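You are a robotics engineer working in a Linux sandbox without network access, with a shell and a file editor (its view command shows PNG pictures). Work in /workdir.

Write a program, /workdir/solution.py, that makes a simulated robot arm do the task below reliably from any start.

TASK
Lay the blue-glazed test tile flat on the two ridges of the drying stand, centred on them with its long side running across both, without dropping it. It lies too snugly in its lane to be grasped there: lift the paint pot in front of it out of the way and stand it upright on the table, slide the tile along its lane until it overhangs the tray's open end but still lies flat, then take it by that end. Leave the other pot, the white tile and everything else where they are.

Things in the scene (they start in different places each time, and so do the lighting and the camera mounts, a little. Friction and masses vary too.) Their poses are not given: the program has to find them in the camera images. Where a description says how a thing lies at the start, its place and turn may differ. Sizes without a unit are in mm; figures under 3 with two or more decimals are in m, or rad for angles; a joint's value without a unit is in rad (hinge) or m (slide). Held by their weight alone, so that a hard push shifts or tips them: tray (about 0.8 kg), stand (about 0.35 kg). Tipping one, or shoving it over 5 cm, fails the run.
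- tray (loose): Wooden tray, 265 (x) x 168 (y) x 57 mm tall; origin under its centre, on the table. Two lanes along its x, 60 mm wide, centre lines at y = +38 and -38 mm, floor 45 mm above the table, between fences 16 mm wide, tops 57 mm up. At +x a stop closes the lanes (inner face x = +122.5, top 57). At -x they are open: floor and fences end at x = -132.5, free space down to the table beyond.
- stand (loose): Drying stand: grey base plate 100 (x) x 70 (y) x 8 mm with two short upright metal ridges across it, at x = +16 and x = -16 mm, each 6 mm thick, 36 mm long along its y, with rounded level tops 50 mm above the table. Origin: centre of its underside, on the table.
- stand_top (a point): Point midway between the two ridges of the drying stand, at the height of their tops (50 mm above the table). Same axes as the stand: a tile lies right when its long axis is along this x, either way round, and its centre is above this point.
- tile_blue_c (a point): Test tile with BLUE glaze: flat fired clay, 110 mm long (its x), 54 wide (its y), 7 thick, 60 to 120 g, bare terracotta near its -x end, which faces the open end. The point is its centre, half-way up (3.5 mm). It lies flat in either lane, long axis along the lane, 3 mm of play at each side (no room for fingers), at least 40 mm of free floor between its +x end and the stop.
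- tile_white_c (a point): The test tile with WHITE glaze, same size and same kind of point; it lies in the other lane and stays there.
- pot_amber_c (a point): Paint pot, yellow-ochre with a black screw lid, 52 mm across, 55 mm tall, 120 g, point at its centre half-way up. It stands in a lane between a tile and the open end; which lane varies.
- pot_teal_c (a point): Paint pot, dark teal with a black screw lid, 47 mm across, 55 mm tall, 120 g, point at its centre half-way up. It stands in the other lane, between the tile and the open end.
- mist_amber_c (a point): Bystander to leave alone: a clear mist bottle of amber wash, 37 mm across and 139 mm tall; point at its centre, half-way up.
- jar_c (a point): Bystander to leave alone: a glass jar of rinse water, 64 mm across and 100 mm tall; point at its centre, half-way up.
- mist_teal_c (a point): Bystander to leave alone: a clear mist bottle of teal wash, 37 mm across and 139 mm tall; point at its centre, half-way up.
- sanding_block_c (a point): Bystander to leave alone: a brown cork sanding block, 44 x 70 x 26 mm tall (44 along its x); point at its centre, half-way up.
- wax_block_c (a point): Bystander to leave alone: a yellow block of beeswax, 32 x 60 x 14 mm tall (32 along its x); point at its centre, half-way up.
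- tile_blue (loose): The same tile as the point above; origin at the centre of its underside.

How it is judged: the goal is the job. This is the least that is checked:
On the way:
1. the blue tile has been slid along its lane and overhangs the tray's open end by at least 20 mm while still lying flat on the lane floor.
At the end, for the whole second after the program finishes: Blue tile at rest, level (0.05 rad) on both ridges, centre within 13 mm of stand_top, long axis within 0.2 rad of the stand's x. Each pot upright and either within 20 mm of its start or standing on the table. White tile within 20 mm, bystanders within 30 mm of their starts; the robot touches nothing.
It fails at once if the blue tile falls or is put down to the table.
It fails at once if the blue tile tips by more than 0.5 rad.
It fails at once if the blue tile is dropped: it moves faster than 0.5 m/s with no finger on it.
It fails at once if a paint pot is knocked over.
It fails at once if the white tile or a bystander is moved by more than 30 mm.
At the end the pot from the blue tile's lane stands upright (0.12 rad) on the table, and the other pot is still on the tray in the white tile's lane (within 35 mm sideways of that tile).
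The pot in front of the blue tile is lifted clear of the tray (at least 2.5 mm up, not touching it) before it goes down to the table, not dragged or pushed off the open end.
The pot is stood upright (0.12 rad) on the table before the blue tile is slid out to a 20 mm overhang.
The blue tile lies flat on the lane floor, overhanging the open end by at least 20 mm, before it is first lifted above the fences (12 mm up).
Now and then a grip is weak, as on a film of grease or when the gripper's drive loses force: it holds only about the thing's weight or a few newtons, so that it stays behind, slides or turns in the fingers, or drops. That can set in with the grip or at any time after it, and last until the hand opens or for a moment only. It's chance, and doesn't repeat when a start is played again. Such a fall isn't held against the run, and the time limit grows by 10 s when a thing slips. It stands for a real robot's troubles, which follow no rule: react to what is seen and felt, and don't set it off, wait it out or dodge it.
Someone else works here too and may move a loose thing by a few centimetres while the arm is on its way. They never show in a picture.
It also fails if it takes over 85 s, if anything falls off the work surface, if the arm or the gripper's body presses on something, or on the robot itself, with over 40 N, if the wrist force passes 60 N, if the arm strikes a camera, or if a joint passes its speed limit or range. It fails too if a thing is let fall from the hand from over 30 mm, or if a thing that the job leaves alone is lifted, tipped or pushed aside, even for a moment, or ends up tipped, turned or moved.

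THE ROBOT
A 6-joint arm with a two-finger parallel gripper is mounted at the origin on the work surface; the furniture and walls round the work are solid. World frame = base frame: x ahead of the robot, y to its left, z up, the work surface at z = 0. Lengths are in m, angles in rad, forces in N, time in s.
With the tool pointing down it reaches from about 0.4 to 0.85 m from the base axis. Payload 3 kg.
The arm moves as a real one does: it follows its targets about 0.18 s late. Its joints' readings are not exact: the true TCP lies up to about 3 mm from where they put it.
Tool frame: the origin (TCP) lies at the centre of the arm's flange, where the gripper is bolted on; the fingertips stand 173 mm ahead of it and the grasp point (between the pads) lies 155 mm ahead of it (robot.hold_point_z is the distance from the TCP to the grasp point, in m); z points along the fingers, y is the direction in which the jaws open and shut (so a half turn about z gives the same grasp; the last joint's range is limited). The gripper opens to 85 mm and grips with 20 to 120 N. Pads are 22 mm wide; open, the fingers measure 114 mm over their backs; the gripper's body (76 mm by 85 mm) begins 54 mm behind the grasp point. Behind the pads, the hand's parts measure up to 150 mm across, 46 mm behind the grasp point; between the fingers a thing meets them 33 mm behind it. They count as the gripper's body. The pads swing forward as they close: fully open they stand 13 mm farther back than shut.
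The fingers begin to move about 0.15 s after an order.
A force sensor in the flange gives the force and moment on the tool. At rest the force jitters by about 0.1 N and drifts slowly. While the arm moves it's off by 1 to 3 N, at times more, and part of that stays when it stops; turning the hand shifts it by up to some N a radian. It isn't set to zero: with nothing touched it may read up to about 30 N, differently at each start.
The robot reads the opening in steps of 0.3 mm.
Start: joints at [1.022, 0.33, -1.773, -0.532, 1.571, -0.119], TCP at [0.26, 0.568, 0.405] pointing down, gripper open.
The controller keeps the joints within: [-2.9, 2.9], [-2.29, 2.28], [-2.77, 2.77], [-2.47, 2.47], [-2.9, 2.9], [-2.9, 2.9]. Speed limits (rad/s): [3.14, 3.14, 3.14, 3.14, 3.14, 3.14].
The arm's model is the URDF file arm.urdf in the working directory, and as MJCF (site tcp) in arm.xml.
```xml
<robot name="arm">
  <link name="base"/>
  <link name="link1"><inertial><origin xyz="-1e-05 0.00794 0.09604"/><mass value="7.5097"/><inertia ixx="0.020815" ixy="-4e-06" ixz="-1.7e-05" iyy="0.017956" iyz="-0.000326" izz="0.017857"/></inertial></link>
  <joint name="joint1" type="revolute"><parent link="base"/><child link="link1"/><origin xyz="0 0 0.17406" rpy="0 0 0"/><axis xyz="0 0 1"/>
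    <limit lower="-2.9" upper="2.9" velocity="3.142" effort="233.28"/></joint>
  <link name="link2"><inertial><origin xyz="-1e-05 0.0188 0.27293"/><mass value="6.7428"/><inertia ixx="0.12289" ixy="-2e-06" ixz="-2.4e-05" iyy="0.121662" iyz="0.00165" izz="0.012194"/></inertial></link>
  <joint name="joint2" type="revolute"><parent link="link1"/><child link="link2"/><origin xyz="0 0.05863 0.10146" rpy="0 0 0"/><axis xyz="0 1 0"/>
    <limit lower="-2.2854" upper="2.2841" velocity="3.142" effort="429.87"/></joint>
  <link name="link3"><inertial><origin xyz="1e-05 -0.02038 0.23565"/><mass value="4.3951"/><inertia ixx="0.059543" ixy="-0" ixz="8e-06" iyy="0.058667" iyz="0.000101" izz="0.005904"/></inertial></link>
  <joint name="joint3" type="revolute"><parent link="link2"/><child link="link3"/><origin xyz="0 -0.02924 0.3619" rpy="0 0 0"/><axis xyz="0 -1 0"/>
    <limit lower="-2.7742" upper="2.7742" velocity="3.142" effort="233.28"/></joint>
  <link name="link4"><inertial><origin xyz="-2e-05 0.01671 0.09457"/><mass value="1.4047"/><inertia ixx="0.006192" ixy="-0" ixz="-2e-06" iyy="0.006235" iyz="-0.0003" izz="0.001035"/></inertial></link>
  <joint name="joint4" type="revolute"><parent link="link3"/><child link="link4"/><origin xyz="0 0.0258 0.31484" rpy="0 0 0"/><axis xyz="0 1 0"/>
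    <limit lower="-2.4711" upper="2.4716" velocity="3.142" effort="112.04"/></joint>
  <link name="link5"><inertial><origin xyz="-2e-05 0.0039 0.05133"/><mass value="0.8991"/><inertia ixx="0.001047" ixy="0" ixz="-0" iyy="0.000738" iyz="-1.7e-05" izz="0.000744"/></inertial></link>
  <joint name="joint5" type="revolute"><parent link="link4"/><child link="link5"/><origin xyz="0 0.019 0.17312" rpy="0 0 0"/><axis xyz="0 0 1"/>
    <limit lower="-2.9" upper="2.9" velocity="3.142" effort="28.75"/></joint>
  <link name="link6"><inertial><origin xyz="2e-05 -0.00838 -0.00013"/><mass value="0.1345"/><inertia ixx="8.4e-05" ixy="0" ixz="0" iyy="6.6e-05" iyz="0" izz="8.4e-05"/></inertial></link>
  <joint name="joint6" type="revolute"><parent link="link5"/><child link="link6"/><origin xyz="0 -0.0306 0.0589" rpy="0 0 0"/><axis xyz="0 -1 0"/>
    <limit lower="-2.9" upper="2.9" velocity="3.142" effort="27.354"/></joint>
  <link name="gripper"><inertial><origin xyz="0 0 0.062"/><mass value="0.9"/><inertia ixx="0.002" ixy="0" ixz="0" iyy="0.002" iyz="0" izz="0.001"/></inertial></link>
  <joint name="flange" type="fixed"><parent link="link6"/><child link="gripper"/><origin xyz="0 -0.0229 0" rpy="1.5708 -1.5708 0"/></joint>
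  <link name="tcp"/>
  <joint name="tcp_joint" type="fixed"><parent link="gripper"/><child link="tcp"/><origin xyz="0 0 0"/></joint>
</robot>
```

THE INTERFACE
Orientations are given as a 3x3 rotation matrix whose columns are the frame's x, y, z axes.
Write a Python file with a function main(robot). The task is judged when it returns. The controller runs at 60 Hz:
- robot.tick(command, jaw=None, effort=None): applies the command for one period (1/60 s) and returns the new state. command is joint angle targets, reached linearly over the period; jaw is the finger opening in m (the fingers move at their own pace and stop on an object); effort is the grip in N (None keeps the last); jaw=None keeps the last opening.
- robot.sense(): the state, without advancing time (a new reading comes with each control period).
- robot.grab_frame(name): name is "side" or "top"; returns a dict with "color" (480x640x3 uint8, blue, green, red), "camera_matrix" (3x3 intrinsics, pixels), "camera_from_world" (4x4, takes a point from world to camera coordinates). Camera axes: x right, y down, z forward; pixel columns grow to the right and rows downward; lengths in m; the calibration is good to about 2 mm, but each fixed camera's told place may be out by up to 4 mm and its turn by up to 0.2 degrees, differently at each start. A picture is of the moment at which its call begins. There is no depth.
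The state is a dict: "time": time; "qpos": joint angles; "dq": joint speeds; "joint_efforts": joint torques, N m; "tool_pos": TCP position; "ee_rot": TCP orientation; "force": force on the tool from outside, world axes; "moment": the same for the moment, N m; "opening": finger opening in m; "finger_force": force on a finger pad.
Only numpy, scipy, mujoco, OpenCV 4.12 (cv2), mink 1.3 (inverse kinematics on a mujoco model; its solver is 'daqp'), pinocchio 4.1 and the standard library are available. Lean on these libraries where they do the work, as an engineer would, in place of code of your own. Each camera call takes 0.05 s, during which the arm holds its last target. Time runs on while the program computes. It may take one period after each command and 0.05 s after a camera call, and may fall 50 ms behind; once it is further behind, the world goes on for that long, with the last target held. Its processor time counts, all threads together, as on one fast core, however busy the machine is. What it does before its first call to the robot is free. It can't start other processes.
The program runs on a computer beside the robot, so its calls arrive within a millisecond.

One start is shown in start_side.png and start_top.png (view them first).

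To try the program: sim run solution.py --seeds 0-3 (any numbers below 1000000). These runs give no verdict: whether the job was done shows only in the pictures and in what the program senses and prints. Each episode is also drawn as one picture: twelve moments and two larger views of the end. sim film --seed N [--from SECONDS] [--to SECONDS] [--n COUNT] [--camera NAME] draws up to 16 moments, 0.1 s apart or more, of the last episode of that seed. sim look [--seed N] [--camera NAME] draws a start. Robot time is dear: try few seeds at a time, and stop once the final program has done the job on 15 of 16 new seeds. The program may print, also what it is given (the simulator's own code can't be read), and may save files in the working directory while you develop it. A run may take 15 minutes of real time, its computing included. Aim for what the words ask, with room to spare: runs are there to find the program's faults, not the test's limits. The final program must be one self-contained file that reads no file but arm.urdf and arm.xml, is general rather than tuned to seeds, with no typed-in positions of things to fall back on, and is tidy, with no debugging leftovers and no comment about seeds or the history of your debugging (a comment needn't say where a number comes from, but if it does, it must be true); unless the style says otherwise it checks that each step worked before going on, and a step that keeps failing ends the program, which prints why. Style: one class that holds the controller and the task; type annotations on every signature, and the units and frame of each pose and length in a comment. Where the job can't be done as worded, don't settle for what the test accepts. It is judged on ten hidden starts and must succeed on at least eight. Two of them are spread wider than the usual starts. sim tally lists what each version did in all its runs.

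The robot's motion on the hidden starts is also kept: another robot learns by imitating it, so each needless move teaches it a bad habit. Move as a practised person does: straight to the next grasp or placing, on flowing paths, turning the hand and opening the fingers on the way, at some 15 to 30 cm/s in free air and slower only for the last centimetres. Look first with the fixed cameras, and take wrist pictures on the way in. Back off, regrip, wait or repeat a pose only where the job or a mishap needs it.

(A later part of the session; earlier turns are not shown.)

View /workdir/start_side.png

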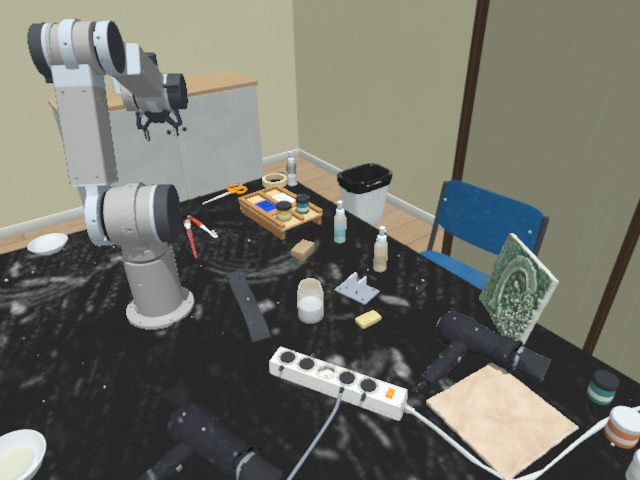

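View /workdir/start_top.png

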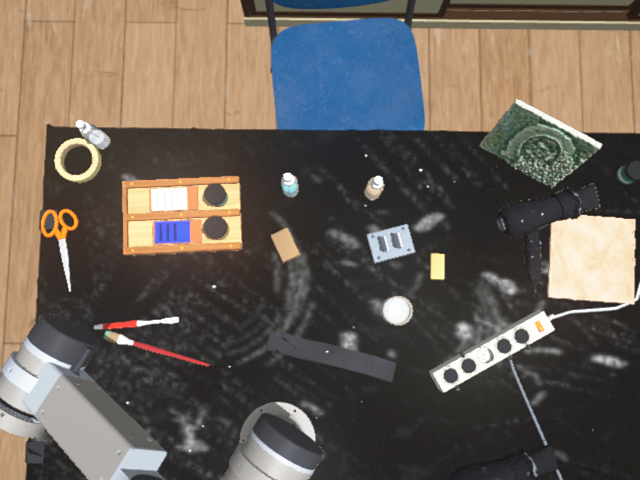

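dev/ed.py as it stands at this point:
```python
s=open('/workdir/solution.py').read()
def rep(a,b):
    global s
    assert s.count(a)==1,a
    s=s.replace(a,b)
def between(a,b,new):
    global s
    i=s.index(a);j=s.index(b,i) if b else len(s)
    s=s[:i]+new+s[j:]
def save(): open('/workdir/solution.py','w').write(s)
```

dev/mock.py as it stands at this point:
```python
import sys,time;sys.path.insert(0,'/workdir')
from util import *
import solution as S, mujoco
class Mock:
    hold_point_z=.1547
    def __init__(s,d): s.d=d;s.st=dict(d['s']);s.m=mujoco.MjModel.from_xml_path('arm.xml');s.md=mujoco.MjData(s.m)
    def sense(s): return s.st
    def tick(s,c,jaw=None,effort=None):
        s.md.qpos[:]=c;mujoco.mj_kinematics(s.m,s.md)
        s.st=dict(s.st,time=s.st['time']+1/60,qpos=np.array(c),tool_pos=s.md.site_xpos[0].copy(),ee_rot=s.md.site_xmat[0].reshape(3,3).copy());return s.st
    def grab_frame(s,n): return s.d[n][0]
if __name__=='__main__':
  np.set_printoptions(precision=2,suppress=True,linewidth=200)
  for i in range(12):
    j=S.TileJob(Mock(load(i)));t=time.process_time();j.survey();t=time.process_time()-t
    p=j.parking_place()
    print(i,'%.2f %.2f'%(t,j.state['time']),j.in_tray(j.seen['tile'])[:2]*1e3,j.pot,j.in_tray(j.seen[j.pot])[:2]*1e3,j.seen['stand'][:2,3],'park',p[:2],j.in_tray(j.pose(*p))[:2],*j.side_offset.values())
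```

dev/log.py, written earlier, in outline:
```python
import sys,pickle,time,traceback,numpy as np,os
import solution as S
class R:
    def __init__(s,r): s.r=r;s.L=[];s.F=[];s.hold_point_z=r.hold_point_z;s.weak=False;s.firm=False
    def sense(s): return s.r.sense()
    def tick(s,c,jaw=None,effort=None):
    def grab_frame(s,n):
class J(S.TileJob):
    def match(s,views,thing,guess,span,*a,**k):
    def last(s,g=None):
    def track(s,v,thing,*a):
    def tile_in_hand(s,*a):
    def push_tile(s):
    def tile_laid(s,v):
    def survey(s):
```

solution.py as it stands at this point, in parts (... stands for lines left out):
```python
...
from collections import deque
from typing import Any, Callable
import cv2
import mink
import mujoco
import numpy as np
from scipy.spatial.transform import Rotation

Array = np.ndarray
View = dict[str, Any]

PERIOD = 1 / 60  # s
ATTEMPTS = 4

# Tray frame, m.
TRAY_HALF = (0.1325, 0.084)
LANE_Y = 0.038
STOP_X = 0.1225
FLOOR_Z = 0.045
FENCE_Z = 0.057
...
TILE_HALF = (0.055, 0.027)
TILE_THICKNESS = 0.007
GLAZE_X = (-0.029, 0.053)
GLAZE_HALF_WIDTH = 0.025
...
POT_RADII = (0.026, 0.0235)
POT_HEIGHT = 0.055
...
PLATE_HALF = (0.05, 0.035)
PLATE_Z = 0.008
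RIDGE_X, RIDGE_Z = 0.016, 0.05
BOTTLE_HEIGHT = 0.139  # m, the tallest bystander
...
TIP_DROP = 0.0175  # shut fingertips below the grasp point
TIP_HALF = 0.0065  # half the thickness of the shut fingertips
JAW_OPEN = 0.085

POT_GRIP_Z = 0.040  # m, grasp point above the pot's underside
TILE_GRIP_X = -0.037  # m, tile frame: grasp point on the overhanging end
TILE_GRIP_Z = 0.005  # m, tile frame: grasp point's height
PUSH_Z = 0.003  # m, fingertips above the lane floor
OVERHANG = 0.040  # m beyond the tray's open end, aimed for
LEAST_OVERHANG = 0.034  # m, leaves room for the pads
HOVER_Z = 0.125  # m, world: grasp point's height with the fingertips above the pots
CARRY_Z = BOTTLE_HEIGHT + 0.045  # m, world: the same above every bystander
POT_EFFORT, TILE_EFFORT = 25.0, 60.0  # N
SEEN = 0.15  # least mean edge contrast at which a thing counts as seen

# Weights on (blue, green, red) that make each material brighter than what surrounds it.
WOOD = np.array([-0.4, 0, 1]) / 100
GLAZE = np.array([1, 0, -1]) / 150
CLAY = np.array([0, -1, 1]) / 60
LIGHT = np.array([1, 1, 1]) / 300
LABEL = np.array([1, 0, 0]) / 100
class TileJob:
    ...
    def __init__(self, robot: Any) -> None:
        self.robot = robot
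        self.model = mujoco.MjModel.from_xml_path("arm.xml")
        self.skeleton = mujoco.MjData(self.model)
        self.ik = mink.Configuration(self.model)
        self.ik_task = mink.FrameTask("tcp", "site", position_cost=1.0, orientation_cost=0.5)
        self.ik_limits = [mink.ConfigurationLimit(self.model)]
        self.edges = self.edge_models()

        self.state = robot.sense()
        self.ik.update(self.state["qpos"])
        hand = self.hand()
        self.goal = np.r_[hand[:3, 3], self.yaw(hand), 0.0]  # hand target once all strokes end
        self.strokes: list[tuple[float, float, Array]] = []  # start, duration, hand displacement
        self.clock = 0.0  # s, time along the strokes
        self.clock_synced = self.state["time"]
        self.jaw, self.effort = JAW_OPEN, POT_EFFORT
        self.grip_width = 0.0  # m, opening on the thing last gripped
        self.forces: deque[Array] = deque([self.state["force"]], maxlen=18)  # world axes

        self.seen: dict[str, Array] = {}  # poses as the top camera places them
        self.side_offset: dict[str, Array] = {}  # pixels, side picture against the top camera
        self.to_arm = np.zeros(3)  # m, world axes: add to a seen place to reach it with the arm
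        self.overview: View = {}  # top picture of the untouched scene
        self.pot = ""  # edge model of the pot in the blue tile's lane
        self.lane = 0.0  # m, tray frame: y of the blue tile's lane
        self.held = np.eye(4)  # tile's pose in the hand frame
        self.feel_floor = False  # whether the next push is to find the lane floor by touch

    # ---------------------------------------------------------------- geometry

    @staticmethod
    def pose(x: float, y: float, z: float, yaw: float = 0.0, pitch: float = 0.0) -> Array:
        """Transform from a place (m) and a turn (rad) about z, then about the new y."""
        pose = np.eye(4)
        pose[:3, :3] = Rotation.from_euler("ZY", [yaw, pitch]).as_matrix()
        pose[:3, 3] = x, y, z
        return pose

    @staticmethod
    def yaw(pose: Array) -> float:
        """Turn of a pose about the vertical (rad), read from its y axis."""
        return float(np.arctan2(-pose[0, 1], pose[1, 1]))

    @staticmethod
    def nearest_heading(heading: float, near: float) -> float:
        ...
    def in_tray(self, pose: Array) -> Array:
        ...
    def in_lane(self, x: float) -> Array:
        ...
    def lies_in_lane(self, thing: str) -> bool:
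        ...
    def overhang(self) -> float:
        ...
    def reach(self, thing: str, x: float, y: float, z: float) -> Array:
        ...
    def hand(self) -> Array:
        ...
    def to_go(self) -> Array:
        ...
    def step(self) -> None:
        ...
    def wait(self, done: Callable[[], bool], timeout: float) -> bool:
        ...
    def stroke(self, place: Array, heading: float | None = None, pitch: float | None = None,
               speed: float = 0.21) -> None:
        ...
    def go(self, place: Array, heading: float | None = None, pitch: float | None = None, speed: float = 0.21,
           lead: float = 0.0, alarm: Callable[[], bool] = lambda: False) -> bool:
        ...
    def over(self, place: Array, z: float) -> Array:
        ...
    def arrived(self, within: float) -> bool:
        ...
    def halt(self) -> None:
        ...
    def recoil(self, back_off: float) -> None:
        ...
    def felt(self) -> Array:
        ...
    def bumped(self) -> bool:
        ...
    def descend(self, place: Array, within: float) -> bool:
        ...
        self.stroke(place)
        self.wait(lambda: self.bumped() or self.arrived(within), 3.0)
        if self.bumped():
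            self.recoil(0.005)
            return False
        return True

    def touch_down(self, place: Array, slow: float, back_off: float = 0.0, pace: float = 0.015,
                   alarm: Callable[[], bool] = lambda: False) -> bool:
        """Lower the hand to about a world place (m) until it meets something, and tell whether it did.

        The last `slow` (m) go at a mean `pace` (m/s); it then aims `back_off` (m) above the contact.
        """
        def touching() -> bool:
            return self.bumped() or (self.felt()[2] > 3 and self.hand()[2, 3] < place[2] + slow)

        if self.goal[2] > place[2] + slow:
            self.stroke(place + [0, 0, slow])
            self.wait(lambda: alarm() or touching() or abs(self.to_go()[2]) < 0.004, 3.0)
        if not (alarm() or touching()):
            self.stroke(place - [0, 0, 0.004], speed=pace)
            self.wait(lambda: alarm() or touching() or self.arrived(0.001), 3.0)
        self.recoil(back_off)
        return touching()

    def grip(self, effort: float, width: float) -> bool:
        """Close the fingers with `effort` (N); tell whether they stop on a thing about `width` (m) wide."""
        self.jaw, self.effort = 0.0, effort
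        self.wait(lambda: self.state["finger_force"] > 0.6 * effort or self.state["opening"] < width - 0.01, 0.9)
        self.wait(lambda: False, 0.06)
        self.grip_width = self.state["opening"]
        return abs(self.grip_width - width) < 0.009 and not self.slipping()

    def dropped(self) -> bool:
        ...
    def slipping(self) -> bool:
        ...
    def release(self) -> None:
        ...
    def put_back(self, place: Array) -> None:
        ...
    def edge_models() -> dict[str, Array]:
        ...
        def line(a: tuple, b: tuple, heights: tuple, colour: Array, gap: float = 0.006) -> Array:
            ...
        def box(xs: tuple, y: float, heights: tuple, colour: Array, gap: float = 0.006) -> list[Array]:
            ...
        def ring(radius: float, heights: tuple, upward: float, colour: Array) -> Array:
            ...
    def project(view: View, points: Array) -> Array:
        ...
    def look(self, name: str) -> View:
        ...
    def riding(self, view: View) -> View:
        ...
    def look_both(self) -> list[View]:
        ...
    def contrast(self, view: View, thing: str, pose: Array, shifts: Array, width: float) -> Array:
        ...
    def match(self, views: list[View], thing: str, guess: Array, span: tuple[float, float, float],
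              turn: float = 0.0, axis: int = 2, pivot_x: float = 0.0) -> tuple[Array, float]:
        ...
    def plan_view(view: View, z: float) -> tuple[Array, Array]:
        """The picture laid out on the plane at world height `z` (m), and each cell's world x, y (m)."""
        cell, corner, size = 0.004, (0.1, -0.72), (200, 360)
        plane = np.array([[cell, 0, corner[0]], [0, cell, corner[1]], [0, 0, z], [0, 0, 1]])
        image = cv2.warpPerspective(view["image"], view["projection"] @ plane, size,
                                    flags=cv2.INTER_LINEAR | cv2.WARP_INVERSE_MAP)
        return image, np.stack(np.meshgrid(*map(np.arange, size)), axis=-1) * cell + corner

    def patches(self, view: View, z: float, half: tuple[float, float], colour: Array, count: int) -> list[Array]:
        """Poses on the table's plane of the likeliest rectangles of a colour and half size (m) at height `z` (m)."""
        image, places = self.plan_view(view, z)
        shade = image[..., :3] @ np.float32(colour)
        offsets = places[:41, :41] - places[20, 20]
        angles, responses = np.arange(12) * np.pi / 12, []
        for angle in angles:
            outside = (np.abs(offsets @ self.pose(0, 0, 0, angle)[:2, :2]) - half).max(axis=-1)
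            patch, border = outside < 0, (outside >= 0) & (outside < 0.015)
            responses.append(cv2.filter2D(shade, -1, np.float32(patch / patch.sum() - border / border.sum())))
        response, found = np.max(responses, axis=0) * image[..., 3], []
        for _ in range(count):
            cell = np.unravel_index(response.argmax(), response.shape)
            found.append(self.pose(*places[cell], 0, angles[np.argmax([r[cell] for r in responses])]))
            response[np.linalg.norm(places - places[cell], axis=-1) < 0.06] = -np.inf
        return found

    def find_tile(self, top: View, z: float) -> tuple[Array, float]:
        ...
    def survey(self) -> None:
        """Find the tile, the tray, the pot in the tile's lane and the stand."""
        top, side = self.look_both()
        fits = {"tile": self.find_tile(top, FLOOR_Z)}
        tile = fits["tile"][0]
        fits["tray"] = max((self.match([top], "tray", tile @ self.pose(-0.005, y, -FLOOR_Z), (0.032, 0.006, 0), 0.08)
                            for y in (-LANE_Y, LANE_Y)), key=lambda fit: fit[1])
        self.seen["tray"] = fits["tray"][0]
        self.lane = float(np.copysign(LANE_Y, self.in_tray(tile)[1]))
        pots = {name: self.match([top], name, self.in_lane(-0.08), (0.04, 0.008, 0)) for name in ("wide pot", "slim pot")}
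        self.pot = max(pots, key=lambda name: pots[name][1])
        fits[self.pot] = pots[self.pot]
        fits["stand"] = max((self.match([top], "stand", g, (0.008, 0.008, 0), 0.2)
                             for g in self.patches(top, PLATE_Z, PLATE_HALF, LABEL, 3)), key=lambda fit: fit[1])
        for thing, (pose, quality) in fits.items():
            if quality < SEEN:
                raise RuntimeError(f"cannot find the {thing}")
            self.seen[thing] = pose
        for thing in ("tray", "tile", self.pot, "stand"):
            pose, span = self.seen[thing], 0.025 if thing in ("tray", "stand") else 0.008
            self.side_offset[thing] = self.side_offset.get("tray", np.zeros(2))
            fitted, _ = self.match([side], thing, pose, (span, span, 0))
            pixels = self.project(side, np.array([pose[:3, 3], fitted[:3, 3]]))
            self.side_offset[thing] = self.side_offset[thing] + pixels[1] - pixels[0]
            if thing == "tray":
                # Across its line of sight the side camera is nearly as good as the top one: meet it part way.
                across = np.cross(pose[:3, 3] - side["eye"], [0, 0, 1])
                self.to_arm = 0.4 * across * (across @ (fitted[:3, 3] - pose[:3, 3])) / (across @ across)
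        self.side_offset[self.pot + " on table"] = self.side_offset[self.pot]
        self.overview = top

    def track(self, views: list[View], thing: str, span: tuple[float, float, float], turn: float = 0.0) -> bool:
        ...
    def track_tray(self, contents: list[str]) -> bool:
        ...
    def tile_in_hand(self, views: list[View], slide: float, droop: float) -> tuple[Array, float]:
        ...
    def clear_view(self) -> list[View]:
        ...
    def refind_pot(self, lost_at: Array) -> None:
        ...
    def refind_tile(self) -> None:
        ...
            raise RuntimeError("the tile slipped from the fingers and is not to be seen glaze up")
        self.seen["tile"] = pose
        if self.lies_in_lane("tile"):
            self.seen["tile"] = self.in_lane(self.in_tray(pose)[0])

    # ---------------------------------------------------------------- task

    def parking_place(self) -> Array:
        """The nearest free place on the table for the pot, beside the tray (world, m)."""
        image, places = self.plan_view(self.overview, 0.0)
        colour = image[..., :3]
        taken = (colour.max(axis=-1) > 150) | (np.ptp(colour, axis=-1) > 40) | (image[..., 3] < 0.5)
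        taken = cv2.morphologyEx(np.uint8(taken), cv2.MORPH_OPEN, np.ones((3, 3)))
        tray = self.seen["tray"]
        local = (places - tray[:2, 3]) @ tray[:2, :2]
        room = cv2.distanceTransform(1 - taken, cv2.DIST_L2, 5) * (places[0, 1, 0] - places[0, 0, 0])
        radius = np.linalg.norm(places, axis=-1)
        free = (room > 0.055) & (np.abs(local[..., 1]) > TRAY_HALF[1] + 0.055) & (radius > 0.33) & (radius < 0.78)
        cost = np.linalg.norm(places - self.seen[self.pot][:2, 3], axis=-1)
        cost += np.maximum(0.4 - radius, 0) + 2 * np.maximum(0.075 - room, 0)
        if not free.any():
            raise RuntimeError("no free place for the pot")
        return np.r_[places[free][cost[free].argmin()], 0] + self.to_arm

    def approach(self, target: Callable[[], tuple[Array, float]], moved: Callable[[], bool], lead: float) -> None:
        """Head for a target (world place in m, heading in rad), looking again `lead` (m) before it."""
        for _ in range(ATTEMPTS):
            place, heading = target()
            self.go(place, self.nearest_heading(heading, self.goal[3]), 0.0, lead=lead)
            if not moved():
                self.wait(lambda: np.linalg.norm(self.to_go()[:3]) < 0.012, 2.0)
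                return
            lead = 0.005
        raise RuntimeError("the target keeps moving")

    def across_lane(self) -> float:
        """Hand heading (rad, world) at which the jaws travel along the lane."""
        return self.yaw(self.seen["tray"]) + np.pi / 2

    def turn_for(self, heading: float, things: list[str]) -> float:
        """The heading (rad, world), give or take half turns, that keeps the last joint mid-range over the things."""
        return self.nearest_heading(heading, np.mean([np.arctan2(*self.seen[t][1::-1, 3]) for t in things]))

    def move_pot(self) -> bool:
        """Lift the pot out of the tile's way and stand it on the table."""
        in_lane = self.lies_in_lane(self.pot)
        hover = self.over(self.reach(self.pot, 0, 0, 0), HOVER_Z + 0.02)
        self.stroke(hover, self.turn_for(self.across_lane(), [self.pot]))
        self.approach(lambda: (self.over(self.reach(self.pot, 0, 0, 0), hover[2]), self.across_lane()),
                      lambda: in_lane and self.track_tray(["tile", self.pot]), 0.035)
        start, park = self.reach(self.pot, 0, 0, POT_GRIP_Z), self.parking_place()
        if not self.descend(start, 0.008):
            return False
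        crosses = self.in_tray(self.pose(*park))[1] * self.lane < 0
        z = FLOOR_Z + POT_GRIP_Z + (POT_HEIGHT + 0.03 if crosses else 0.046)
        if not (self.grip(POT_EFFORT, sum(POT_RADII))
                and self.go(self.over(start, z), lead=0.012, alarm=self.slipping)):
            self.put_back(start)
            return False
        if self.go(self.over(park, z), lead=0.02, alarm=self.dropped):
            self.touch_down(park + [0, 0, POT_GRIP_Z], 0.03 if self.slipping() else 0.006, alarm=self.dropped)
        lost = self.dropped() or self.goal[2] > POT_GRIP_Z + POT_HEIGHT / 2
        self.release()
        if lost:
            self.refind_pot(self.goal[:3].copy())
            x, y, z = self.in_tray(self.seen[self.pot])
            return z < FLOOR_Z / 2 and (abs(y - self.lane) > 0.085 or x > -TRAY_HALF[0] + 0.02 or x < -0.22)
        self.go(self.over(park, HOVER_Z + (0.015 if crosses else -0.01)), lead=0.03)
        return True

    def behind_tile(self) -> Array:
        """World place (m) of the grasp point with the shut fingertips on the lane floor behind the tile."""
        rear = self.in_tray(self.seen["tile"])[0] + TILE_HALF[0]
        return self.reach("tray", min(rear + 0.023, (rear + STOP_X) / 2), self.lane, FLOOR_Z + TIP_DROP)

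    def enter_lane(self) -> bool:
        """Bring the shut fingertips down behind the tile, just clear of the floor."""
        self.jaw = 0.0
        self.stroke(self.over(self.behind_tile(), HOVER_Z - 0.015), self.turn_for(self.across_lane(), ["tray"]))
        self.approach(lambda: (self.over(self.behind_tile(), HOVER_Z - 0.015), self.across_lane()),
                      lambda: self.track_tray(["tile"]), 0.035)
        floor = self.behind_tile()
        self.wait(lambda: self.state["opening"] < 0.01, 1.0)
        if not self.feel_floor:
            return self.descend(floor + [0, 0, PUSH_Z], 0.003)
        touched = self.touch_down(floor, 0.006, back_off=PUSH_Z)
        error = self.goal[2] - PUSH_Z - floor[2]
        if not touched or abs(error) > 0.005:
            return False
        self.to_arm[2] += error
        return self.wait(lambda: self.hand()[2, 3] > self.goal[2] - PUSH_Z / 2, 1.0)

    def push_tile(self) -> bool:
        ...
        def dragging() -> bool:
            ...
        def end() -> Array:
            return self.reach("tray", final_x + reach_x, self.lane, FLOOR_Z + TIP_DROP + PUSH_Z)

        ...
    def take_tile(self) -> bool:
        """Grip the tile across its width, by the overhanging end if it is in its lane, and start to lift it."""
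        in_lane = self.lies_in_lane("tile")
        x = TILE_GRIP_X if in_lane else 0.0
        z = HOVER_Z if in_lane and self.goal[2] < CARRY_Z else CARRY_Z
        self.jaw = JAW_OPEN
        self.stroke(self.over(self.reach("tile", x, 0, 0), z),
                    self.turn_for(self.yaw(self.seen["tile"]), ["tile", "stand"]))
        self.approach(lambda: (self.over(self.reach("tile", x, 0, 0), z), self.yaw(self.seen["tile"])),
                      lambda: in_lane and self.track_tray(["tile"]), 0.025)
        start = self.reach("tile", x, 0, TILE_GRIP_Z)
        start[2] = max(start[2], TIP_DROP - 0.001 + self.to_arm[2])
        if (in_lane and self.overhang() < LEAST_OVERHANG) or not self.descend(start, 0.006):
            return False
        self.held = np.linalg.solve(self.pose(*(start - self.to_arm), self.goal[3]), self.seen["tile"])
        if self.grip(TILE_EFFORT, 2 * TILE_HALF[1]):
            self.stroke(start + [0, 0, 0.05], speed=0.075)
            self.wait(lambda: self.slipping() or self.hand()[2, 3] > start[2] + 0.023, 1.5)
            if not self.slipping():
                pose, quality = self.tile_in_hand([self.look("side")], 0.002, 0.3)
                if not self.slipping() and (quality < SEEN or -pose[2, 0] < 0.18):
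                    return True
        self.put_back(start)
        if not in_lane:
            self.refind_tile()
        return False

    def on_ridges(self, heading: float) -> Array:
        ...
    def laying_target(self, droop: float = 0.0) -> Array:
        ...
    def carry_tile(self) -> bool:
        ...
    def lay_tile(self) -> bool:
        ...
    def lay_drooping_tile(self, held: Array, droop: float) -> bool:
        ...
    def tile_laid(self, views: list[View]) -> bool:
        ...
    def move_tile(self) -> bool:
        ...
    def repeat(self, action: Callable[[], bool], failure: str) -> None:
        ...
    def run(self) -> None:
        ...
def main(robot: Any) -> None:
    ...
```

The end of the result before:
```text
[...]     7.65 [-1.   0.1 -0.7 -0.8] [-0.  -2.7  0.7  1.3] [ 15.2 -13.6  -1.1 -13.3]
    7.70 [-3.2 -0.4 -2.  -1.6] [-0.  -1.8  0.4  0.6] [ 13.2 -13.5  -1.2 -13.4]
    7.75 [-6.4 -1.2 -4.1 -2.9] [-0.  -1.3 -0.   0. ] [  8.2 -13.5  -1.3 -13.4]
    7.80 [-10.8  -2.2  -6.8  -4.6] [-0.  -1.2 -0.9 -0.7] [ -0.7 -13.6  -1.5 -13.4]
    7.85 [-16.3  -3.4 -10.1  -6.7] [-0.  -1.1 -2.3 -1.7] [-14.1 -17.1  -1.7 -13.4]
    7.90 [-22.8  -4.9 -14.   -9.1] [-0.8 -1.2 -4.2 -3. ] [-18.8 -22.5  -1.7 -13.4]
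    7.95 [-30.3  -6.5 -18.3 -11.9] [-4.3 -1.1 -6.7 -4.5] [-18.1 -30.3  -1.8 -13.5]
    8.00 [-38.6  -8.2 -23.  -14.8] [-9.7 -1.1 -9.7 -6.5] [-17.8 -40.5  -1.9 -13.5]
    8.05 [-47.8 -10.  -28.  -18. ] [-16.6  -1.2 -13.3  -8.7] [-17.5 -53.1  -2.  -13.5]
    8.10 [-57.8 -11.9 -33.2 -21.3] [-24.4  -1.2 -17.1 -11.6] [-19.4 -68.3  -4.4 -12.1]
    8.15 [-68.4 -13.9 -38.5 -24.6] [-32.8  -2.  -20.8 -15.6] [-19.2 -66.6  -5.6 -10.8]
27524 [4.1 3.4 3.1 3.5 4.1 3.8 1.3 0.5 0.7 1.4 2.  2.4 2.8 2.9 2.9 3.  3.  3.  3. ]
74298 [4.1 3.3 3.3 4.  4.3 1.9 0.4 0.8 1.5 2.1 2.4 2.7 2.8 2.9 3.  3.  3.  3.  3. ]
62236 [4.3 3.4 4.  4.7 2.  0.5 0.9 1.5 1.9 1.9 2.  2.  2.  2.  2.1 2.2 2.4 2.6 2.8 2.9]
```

```bash
cd /workdir; cat > dev/ends.py <<'E'
import sys,glob,cv2,numpy as np,os
ims=[]
for s in sys.argv[1:]:
    f=max(glob.glob(f'/workdir/pics/film_*_{s}.png'),key=os.path.getmtime);im=cv2.imread(f)
    a=cv2.resize(im[675+130:675+350,600+190:600+480],None,fx=1.38,fy=1.38,interpolation=cv2.INTER_CUBIC)
    a=np.uint8(np.clip(a*1.5,0,255));cv2.putText(a,s,(5,20),0,.7,(0,0,255),2);ims.append(a)
while len(ims)%4: ims.append(ims[0]*0)
cv2.imwrite('/workdir/pics/z.png',np.vstack([np.hstack(ims[i:i+4]) for i in range(0,len(ims),4)]))
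E
python dev/ends.py 4 5 6 7 8 9 10 11
cat > dev/edit5.py <<'E'
from ed import *
rep('''PUSH_Z = 0.003  # m, fingertips above the lane floor
''','''PUSH_Z = (0.0047, 0.0032)  # m, fingertips above the lane floor as the push starts (the arm dips then) and ends
''')
rep('floor + [0, 0, PUSH_Z], 0.003)','floor + [0, 0, PUSH_Z[0]], 0.004)')
rep('back_off=PUSH_Z)','back_off=PUSH_Z[0])')
rep('self.goal[2] - PUSH_Z - floor[2]','self.goal[2] - PUSH_Z[0] - floor[2]')
rep('self.goal[2] - PUSH_Z / 2','self.goal[2] - PUSH_Z[0] / 2')
rep('TIP_DROP + PUSH_Z)','TIP_DROP + PUSH_Z[1])')
rep('self.descend(start, 0.008)','self.descend(start, 0.014)')
rep('self.descend(start, 0.006)','self.descend(start, 0.008)')
rep('self.wait(lambda: False, 0.06)','self.wait(lambda: False, 0.03)')
rep('pace: float = 0.015','pace: float = 0.014')
save()
E
python dev/edit5.py
```

View /workdir/pics/z.png

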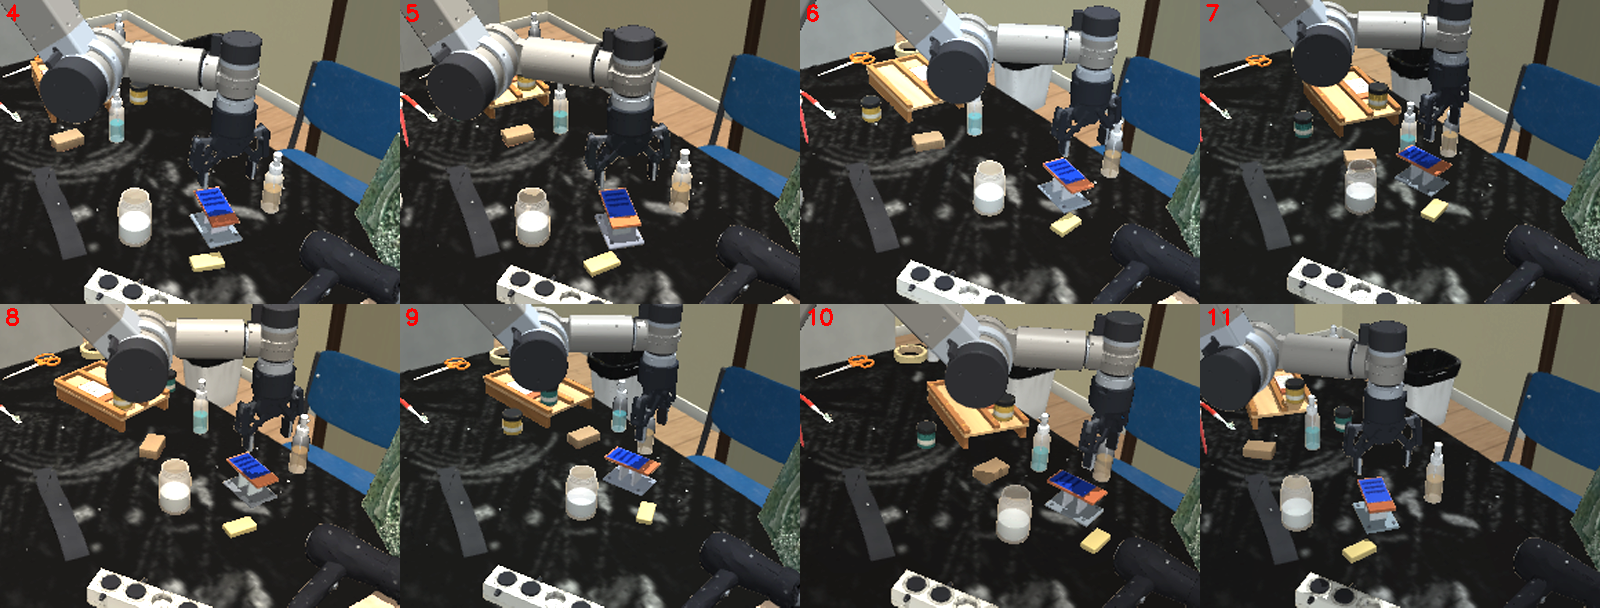

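```bash
cd /workdir; cat > dev/edit6.py <<'E'
from ed import *
rep('ATTEMPTS = 4','ATTEMPTS = 5')
between('    def parking_place','    def approach(self','''    def parking_place(self) -> Array:
        """World place (m) on the table beside the tray, near the pot, with room for it and the hand."""
        tray = self.seen["tray"]
        local = (self.places - tray[:2, 3]) @ tray[:2, :2]
        cells = np.float32((self.places - self.places[0, 0]) / CELL)
        along_jaws = np.float32(0.045 * tray[:2, 0] / CELL)
        room = np.min([cv2.remap(self.room, cells + sign * along_jaws, None, cv2.INTER_LINEAR)
                       for sign in (-1, 0, 1)], axis=0)
        radius = np.linalg.norm(self.places, axis=-1)
        free = ((room > 0.04) & (np.abs(local[..., 1]) > TRAY_HALF[1] + 0.058) & (np.abs(local[..., 0]) < TRAY_HALF[0])
                & (radius > 0.34) & (radius < 0.8))
        if not free.any():
            raise RuntimeError("there is no free place for the pot beside the tray")
        cost = np.linalg.norm(self.places - self.seen[self.pot][:2, 3], axis=-1)
        cost += np.maximum(0.4 - radius, 0) + 3 * np.maximum(0.06 - room, 0)
        return np.r_[self.places[free][cost[free].argmin()], 0] + self.to_arm

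    def travel_z(self, least: float) -> float:
        """World height (m) for the next approach: the hand only sinks on its way if it starts high above all."""
        return least if self.goal[2] > CARRY_Z + 0.03 else max(least, self.goal[2])

''')
between('    @staticmethod\n    def plan_view','    def patches','''    def plan_view(self, view: View, z: float) -> Array:
        """The picture laid out over `self.places` on the plane at world height `z` (m)."""
        pixels = self.project(view, np.dstack([self.places, np.full(self.places.shape[:2], z)]))
        return cv2.remap(view["image"], np.float32(pixels), None, cv2.INTER_LINEAR)

    def map_room(self, top: View) -> Array:
        """For each of `self.places`, the distance (m) to the table's edge or the nearest thing other than the tray."""
        image, tray = self.plan_view(top, 0.0), self.seen["tray"]
        taken = (image[..., :3].max(axis=-1) > 150) | (np.ptp(image[..., :3], axis=-1) > 40) | (image[..., 3] < 0.5)
        for z in (0.0, FENCE_Z, FLOOR_Z + POT_HEIGHT):
            at_height = self.places + (top["eye"][:2] - self.places) * z / top["eye"][2]
            taken &= (np.abs((at_height - tray[:2, 3]) @ tray[:2, :2]) - TRAY_HALF).max(axis=-1) > 0.005
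        taken = cv2.morphologyEx(np.uint8(taken), cv2.MORPH_OPEN, np.ones((2, 2)))
        return cv2.distanceTransform(1 - taken, cv2.DIST_L2, 5) * CELL

''')
rep('image, places = self.plan_view(view, z)','image, places = self.plan_view(view, z), self.places')
rep('        self.overview = top\n','        self.room = self.map_room(top)\n')
rep('''        self.overview: View = {}  # top picture of the untouched scene
''','')
rep('''        self.edges = self.edge_models()
''','''        self.edges = self.edge_models()
        # World x, y (m) of a grid over the arm's reach, and the free room (m) round each place.
        self.places = np.dstack(np.meshgrid(np.arange(0.1, 0.9, CELL), np.arange(-0.72, 0.72, CELL)))
        self.room = np.zeros(self.places.shape[:2], np.float32)
''')
rep('SEEN = 0.15 ','CELL = 0.004  # m, spacing of the grid over the table\nSEEN = 0.15 ')
between('    def move_pot(self','    def behind_tile','''    def pot_out_of_the_way(self) -> bool:
        """Whether the pot was last seen on the table, clear of where the tile is to be gripped."""
        x, y, z = self.in_tray(self.seen[self.pot])
        return z < FLOOR_Z / 2 and not (abs(y - self.lane) < 0.085 and abs(x + TRAY_HALF[0] + OVERHANG) < 0.06)

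    def move_pot(self) -> bool:
        """Lift the pot out of the tile's way and stand it on the table."""
        in_lane, z = self.lies_in_lane(self.pot), self.travel_z(HOVER_Z + 0.02)
        self.approach(lambda: (self.over(self.reach(self.pot, 0, 0, 0), z), self.across_lane()),
                      lambda: in_lane and self.track_tray(["tile", self.pot]), 0.035, [self.pot])
        start, park = self.reach(self.pot, 0, 0, POT_GRIP_Z), self.parking_place()
        if not self.descend(start, 0.014):
            return False
        crosses = self.in_tray(self.pose(*park))[1] * self.lane < 0  # the way leads over the other pot
        z = FLOOR_Z + POT_GRIP_Z + (POT_HEIGHT + 0.03 if crosses else 0.046)
        if self.grip(POT_EFFORT, sum(POT_RADII)):
            if not self.go(self.over(start, z), lead=0.012, alarm=self.slipping):
                self.put_back(start)
                return False
            stood = (self.go(self.over(park, z), lead=0.02, alarm=self.dropped)
                     and self.touch_down(park + [0, 0, POT_GRIP_Z], 0.03 if self.slipping() else 0.006, alarm=self.dropped)
                     and self.goal[2] < POT_GRIP_Z + POT_HEIGHT / 2 and not self.dropped())
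            if stood:
                self.release()
                self.go(self.over(park, HOVER_Z + (0.01 if crosses else -0.015)), lead=0.03)
                return True
        self.release()
        self.refind_pot(self.goal[:3].copy())
        return self.pot_out_of_the_way()

''')
between('    def approach(self','    def across_lane','''    def approach(self, target: Callable[[], tuple[Array, float]], moved: Callable[[], bool], lead: float,
                 things: list[str]) -> None:
        """Head for a target (world place in m, heading in rad), looking again `lead` (m) before it.

        Of the two equal headings it takes the one that keeps the last joint mid-range over the `things`.
        """
        near = np.mean([np.arctan2(self.seen[thing][1, 3], self.seen[thing][0, 3]) for thing in things])
        for _ in range(ATTEMPTS):
            place, heading = target()
            self.go(place, self.nearest_heading(heading, near), 0.0, lead=lead)
            if not moved():
                self.wait(lambda: np.linalg.norm(self.to_go()[:3]) < 0.012, 2.0)
                return
            near, lead = self.goal[3], 0.005
        raise RuntimeError("the target keeps moving")

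''')
between('    def turn_for','    def pot_out_of','')
between('        self.stroke(self.over(self.behind_tile(), HOVER_Z - 0.015)','        floor = self.behind_tile()','''        z = self.travel_z(HOVER_Z - 0.015)
        self.approach(lambda: (self.over(self.behind_tile(), z), self.across_lane()),
                      lambda: self.track_tray(["tile"]), 0.035, ["tile"])
''')
between('        x = TILE_GRIP_X if in_lane','        start = self.reach("tile", x','''        x, z = TILE_GRIP_X if in_lane else 0.0, self.travel_z(HOVER_Z)
        self.jaw = JAW_OPEN
        self.approach(lambda: (self.over(self.reach("tile", x, 0, 0), z), self.yaw(self.seen["tile"])),
                      lambda: in_lane and self.track_tray(["tile"]), 0.025, ["tile", "stand"])
''')
rep('''        if not in_lane:
            self.refind_tile()''','''        if not in_lane or self.grip_width < TILE_HALF[1]:
            self.refind_tile()''')
rep('''width) < 0.009 and not self.slipping()''','''width) < 0.009''')
save()
E
python dev/edit6.py; sed -i 's/if s.overview://' dev/log.py; python dev/mock.py | cut -c1-135
cat > dev/inj.py <<'E'
import sys;sys.path.insert(0,'/workdir/dev')
import log,numpy as np
def make(kind):
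  class R(log.R):
    t0=None
    def tick(s,c,jaw=None,effort=None):
        st=s.r.sense();h=s.j.hand()[:3,3]
        if kind in('drop','droop','hang') and s.t0 is None and effort>50 and jaw==0 and st['opening']>.04 and h[2]>.17 and h[1]<s.j.seen['stand'][1,3]+.2: s.t0=st['time']
        if kind=='potdrop' and s.t0 is None and jaw==0 and st['opening']>.04 and h[2]<.075 and effort<30: s.t0=st['time']
        if s.t0 and st['time']-s.t0<{'drop':.5,'potdrop':.3,'droop':.045,'hang':.11}[kind]: jaw=.0545 if kind in('droop','hang') else .06
        return super().tick(c,jaw,effort)
  class J(log.J):
    def survey(s):
        super().survey()
        if kind=='move':
            D=s.seen['tray']@s.pose(.02,-.03,0,.1)@np.linalg.inv(s.seen['tray'])
            for k in('tray','tile',s.pot): s.seen[k]=D@s.seen[k]
            s.seen['stand']=s.seen['stand']@s.pose(-.03,.025,0,.15)
  log.R,log.J=R,J
  return log.main
E
for k in move drop droop hang potdrop; do printf "import sys;sys.path.insert(0,'/workdir/dev')\nimport inj\nmain=inj.make('$k')\n" > dev/i_$k.py; done
sim run dev/i_move.py --seeds 0; sim run dev/i_drop.py --seeds 4;sim run dev/i_droop.py --seeds 5; sim run dev/i_potdrop.py --seeds 6
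```

```text
0 0.18 0.03 [13.17 37.91] slim pot [-82.3  38. ] [ 0.46 -0.16] park [0.55 0.12] [-0.09 -0.14] [-1.6   1.22] [-1.9   0.24] [-1.49  0.69]
1 0.18 0.03 [ 10.62 -37.97] wide pot [-81.6 -36.9] [ 0.43 -0.43] park [0.61 0.1 ] [-0.08 -0.14] [2.49 1.1 ] [2.57 0.78] [1.71 0.22] [3.
2 0.18 0.03 [ 11.2  -38.12] wide pot [-87.2 -36.9] [ 0.44 -0.36] park [ 0.54 -0.06] [-0.09 -0.14] [-1.62 -0.73] [-1.67 -1.11] [-2.24 -1
3 0.18 0.03 [17.37 37.88] wide pot [-87.4  40.9] [ 0.55 -0.4 ] park [0.45 0.03] [-0.09  0.14] [-0.15  0.53] [0.55 0.5 ] [-0.24 -0.09] [
4 0.18 0.03 [ 11.22 -37.96] wide pot [-85.5 -35.9] [ 0.42 -0.35] park [0.56 0.17] [-0.09 -0.14] [-0.14  0.02] [0.29 0.24] [-0.   -0.34]
5 0.18 0.03 [ 5.27 37.46] slim pot [-88.9  39. ] [ 0.39 -0.35] park [0.33 0.24] [-0.06  0.14] [-1.41 -1.39] [-1.13 -1.08] [-1.58 -1.35]
6 0.18 0.03 [15.54 37.74] wide pot [-92.1  39.1] [ 0.54 -0.33] park [0.36 0.17] [-0.07  0.14] [ 0.35 -0.85] [ 0.5  -1.05] [-0.19 -1.87]
7 0.18 0.03 [17.22 37.94] slim pot [-80.5  40.8] [ 0.52 -0.24] park [0.41 0.07] [-0.08  0.14] [-1.74  0.02] [-1.6  -0.01] [-2.02 -0.11]
8 0.16 0.03 [  7.92 -37.97] slim pot [-80.6 -37.4] [ 0.54 -0.31] park [0.66 0.14] [-0.07 -0.14] [1.07 1.  ] [1.44 0.63] [-0.12  0.89] [
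9 0.17 0.03 [  4.73 -38.03] wide pot [-86.8 -35.7] [ 0.55 -0.23] park [0.45 0.08] [-0.09  0.15] [-3.64  0.41] [-3.4   0.23] [-3.74  0.3
10 0.17 0.03 [11.87 37.42] slim pot [-88.4  40.1] [ 0.55 -0.34] park [0.43 0.02] [-0.08  0.14] [-1.03 -0.3 ] [-1.27 -0.8 ] [-1.13 -1.09
11 0.17 0.03 [19.38 38.06] slim pot [-85.   38.5] [ 0.36 -0.24] park [0.53 0.18] [-0.09 -0.14] [ 0.74 -0.98] [ 0.46 -2.05] [ 0.13 -2.14
seed 0: ran (18.49 s, 0.47 s of it while the program computed)
  peaks (forces smoothed over 0.04 s; joint_speed as a share of its limit): {'wrist_N': 19.07, 'joint_speed': 0.71}
  printed:
      MOVED 2.1 tray [-17.1  31.6   0. ] rot [ 0.   0.  -0.1] q0.38
      push True 9.5 tile [-0.  -3.2  0. ] rot [-0. -0. -0.] q0.42
      inhand 12.9 tile [-0.4 -1.1 -3.3] rot [ 0.    0.03 -0.  ] q0.40
      inhand 14.7 tile [ 1.3 -3.4 -4.6] rot [-0.    0.01  0.  ] q0.44
      MOVED 14.7 stand [ 24.5 -28.4   0. ] rot [ 0.    0.   -0.17] q0.26
      laid True 17.1 tile [-1.1 -2.1  0. ] rot [ 0.    0.   -0.03] q0.42
      end 17.1 tray [0.  0.5 0. ] rot [0.   0.   0.01] q0.43
    The tile lies on the stand.
    /workdir/data/run_89979.pkl to_arm [-0.0021  0.0011 -0.    ]
seed 0 drawn, picture: /workdir/pics/film_27_0.png
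1 run
seed 4: stopped at 30.10 s: the force at the wrist passed 60 N (30.1 s, 0.83 s of it while the program computed)
  peaks (forces smoothed over 0.04 s; joint_speed as a share of its limit): {'wrist_N': 60.08, 'joint_speed': 0.7}
  printed:
      push True 7.9 tile [-1.6 -3.2  0. ] rot [ 0.    0.   -0.01] q0.46
      inhand 11.3 tile [-0.2 -0.  -1.4] rot [-0.    0.03 -0.  ] q0.40
      inhand 13.8 tile [-26.2  -5.  -13.5] rot [ 0.    1.28 -0.  ] q0.03
      laid False 16.6 tile [-9.5 16.1  0. ] rot [ 0.    0.   -0.01] q0.03
    16.6 s: the tile was not laid on the stand
      inhand 19.5 tile [ 2.3  3.4 -2.5] rot [0.   0.02 0.  ] q0.39
      inhand 20.5 tile [  1.8  -1.1 -17.5] rot [ 0.    0.49 -0.  ] q0.31
      laid False 23.5 tile [-29.7 -12.7   0. ] rot [ 0.    0.   -0.28] q0.05
      laid False 26.1 tile [ 2.9 -1.6  0. ] rot [ 0.    0.   -0.06] q0.04
    26.1 s: the tile was not laid on the stand
    /workdir/data/run_84117.pkl to_arm [0.0002 0.0016 0.    ]
seed 4 drawn, picture: /workdir/pics/film_28_4.png
1 run
seed 5: ran (17.05 s, 0.38 s of it while the program computed)
  peaks (forces smoothed over 0.04 s; joint_speed as a share of its limit): {'wrist_N': 25.06, 'joint_speed': 0.54}
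  printed:
      push True 7.8 tile [-1.1 -4.2  0. ] rot [ 0.   -0.   -0.01] q0.47
      inhand 11.2 tile [-0.2  1.1 -0.8] rot [ 0.   -0.02  0.  ] q0.42
      WEAK 13.10 [ 0.3917 -0.2021  0.183 ] open 54.2
      weak over 13.13 [ 0.3908 -0.2123  0.1832] open 53.5
      inhand 13.7 tile [ 2.8 -0.  -1.4] rot [-0.   -0.03 -0.  ] q0.42
      laid True 15.7 tile [ 1.1 -1.6  0. ] rot [ 0.    0.   -0.05] q0.40
      end 15.7 tray [ 0. -0.  0.] rot [0. 0. 0.] q0.54
    The tile lies on the stand.
    /workdir/data/run_21970.pkl to_arm [-0.0015  0.0019  0.    ]
seed 5 drawn, picture: /workdir/pics/film_29_5.png
1 run
seed 6: ran (17.23 s, 0.4 s of it while the program computed)
  peaks (forces smoothed over 0.04 s; joint_speed as a share of its limit): {'wrist_N': 26.03, 'joint_speed': 0.54}
  printed:
      push True 8.2 tile [-1.6 -3.2  0. ] rot [-0.   -0.   -0.01] q0.47
      inhand 11.6 tile [-1.2  2.6  2.5] rot [-0.   -0.06 -0.  ] q0.41
      inhand 13.8 tile [ 0.8 -2.9 -0.5] rot [ 0.    0.02 -0.  ] q0.45
      laid True 15.9 tile [ 1.1 -3.9  0. ] rot [ 0.    0.   -0.04] q0.41
      end 15.9 tray [ 0. -0.  0.] rot [0. 0. 0.] q0.42
    The tile lies on the stand.
    /workdir/data/run_55182.pkl to_arm [0.0006 0.0013 0.    ]
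seed 6 drawn, picture: /workdir/pics/film_30_6.png
1 run
```

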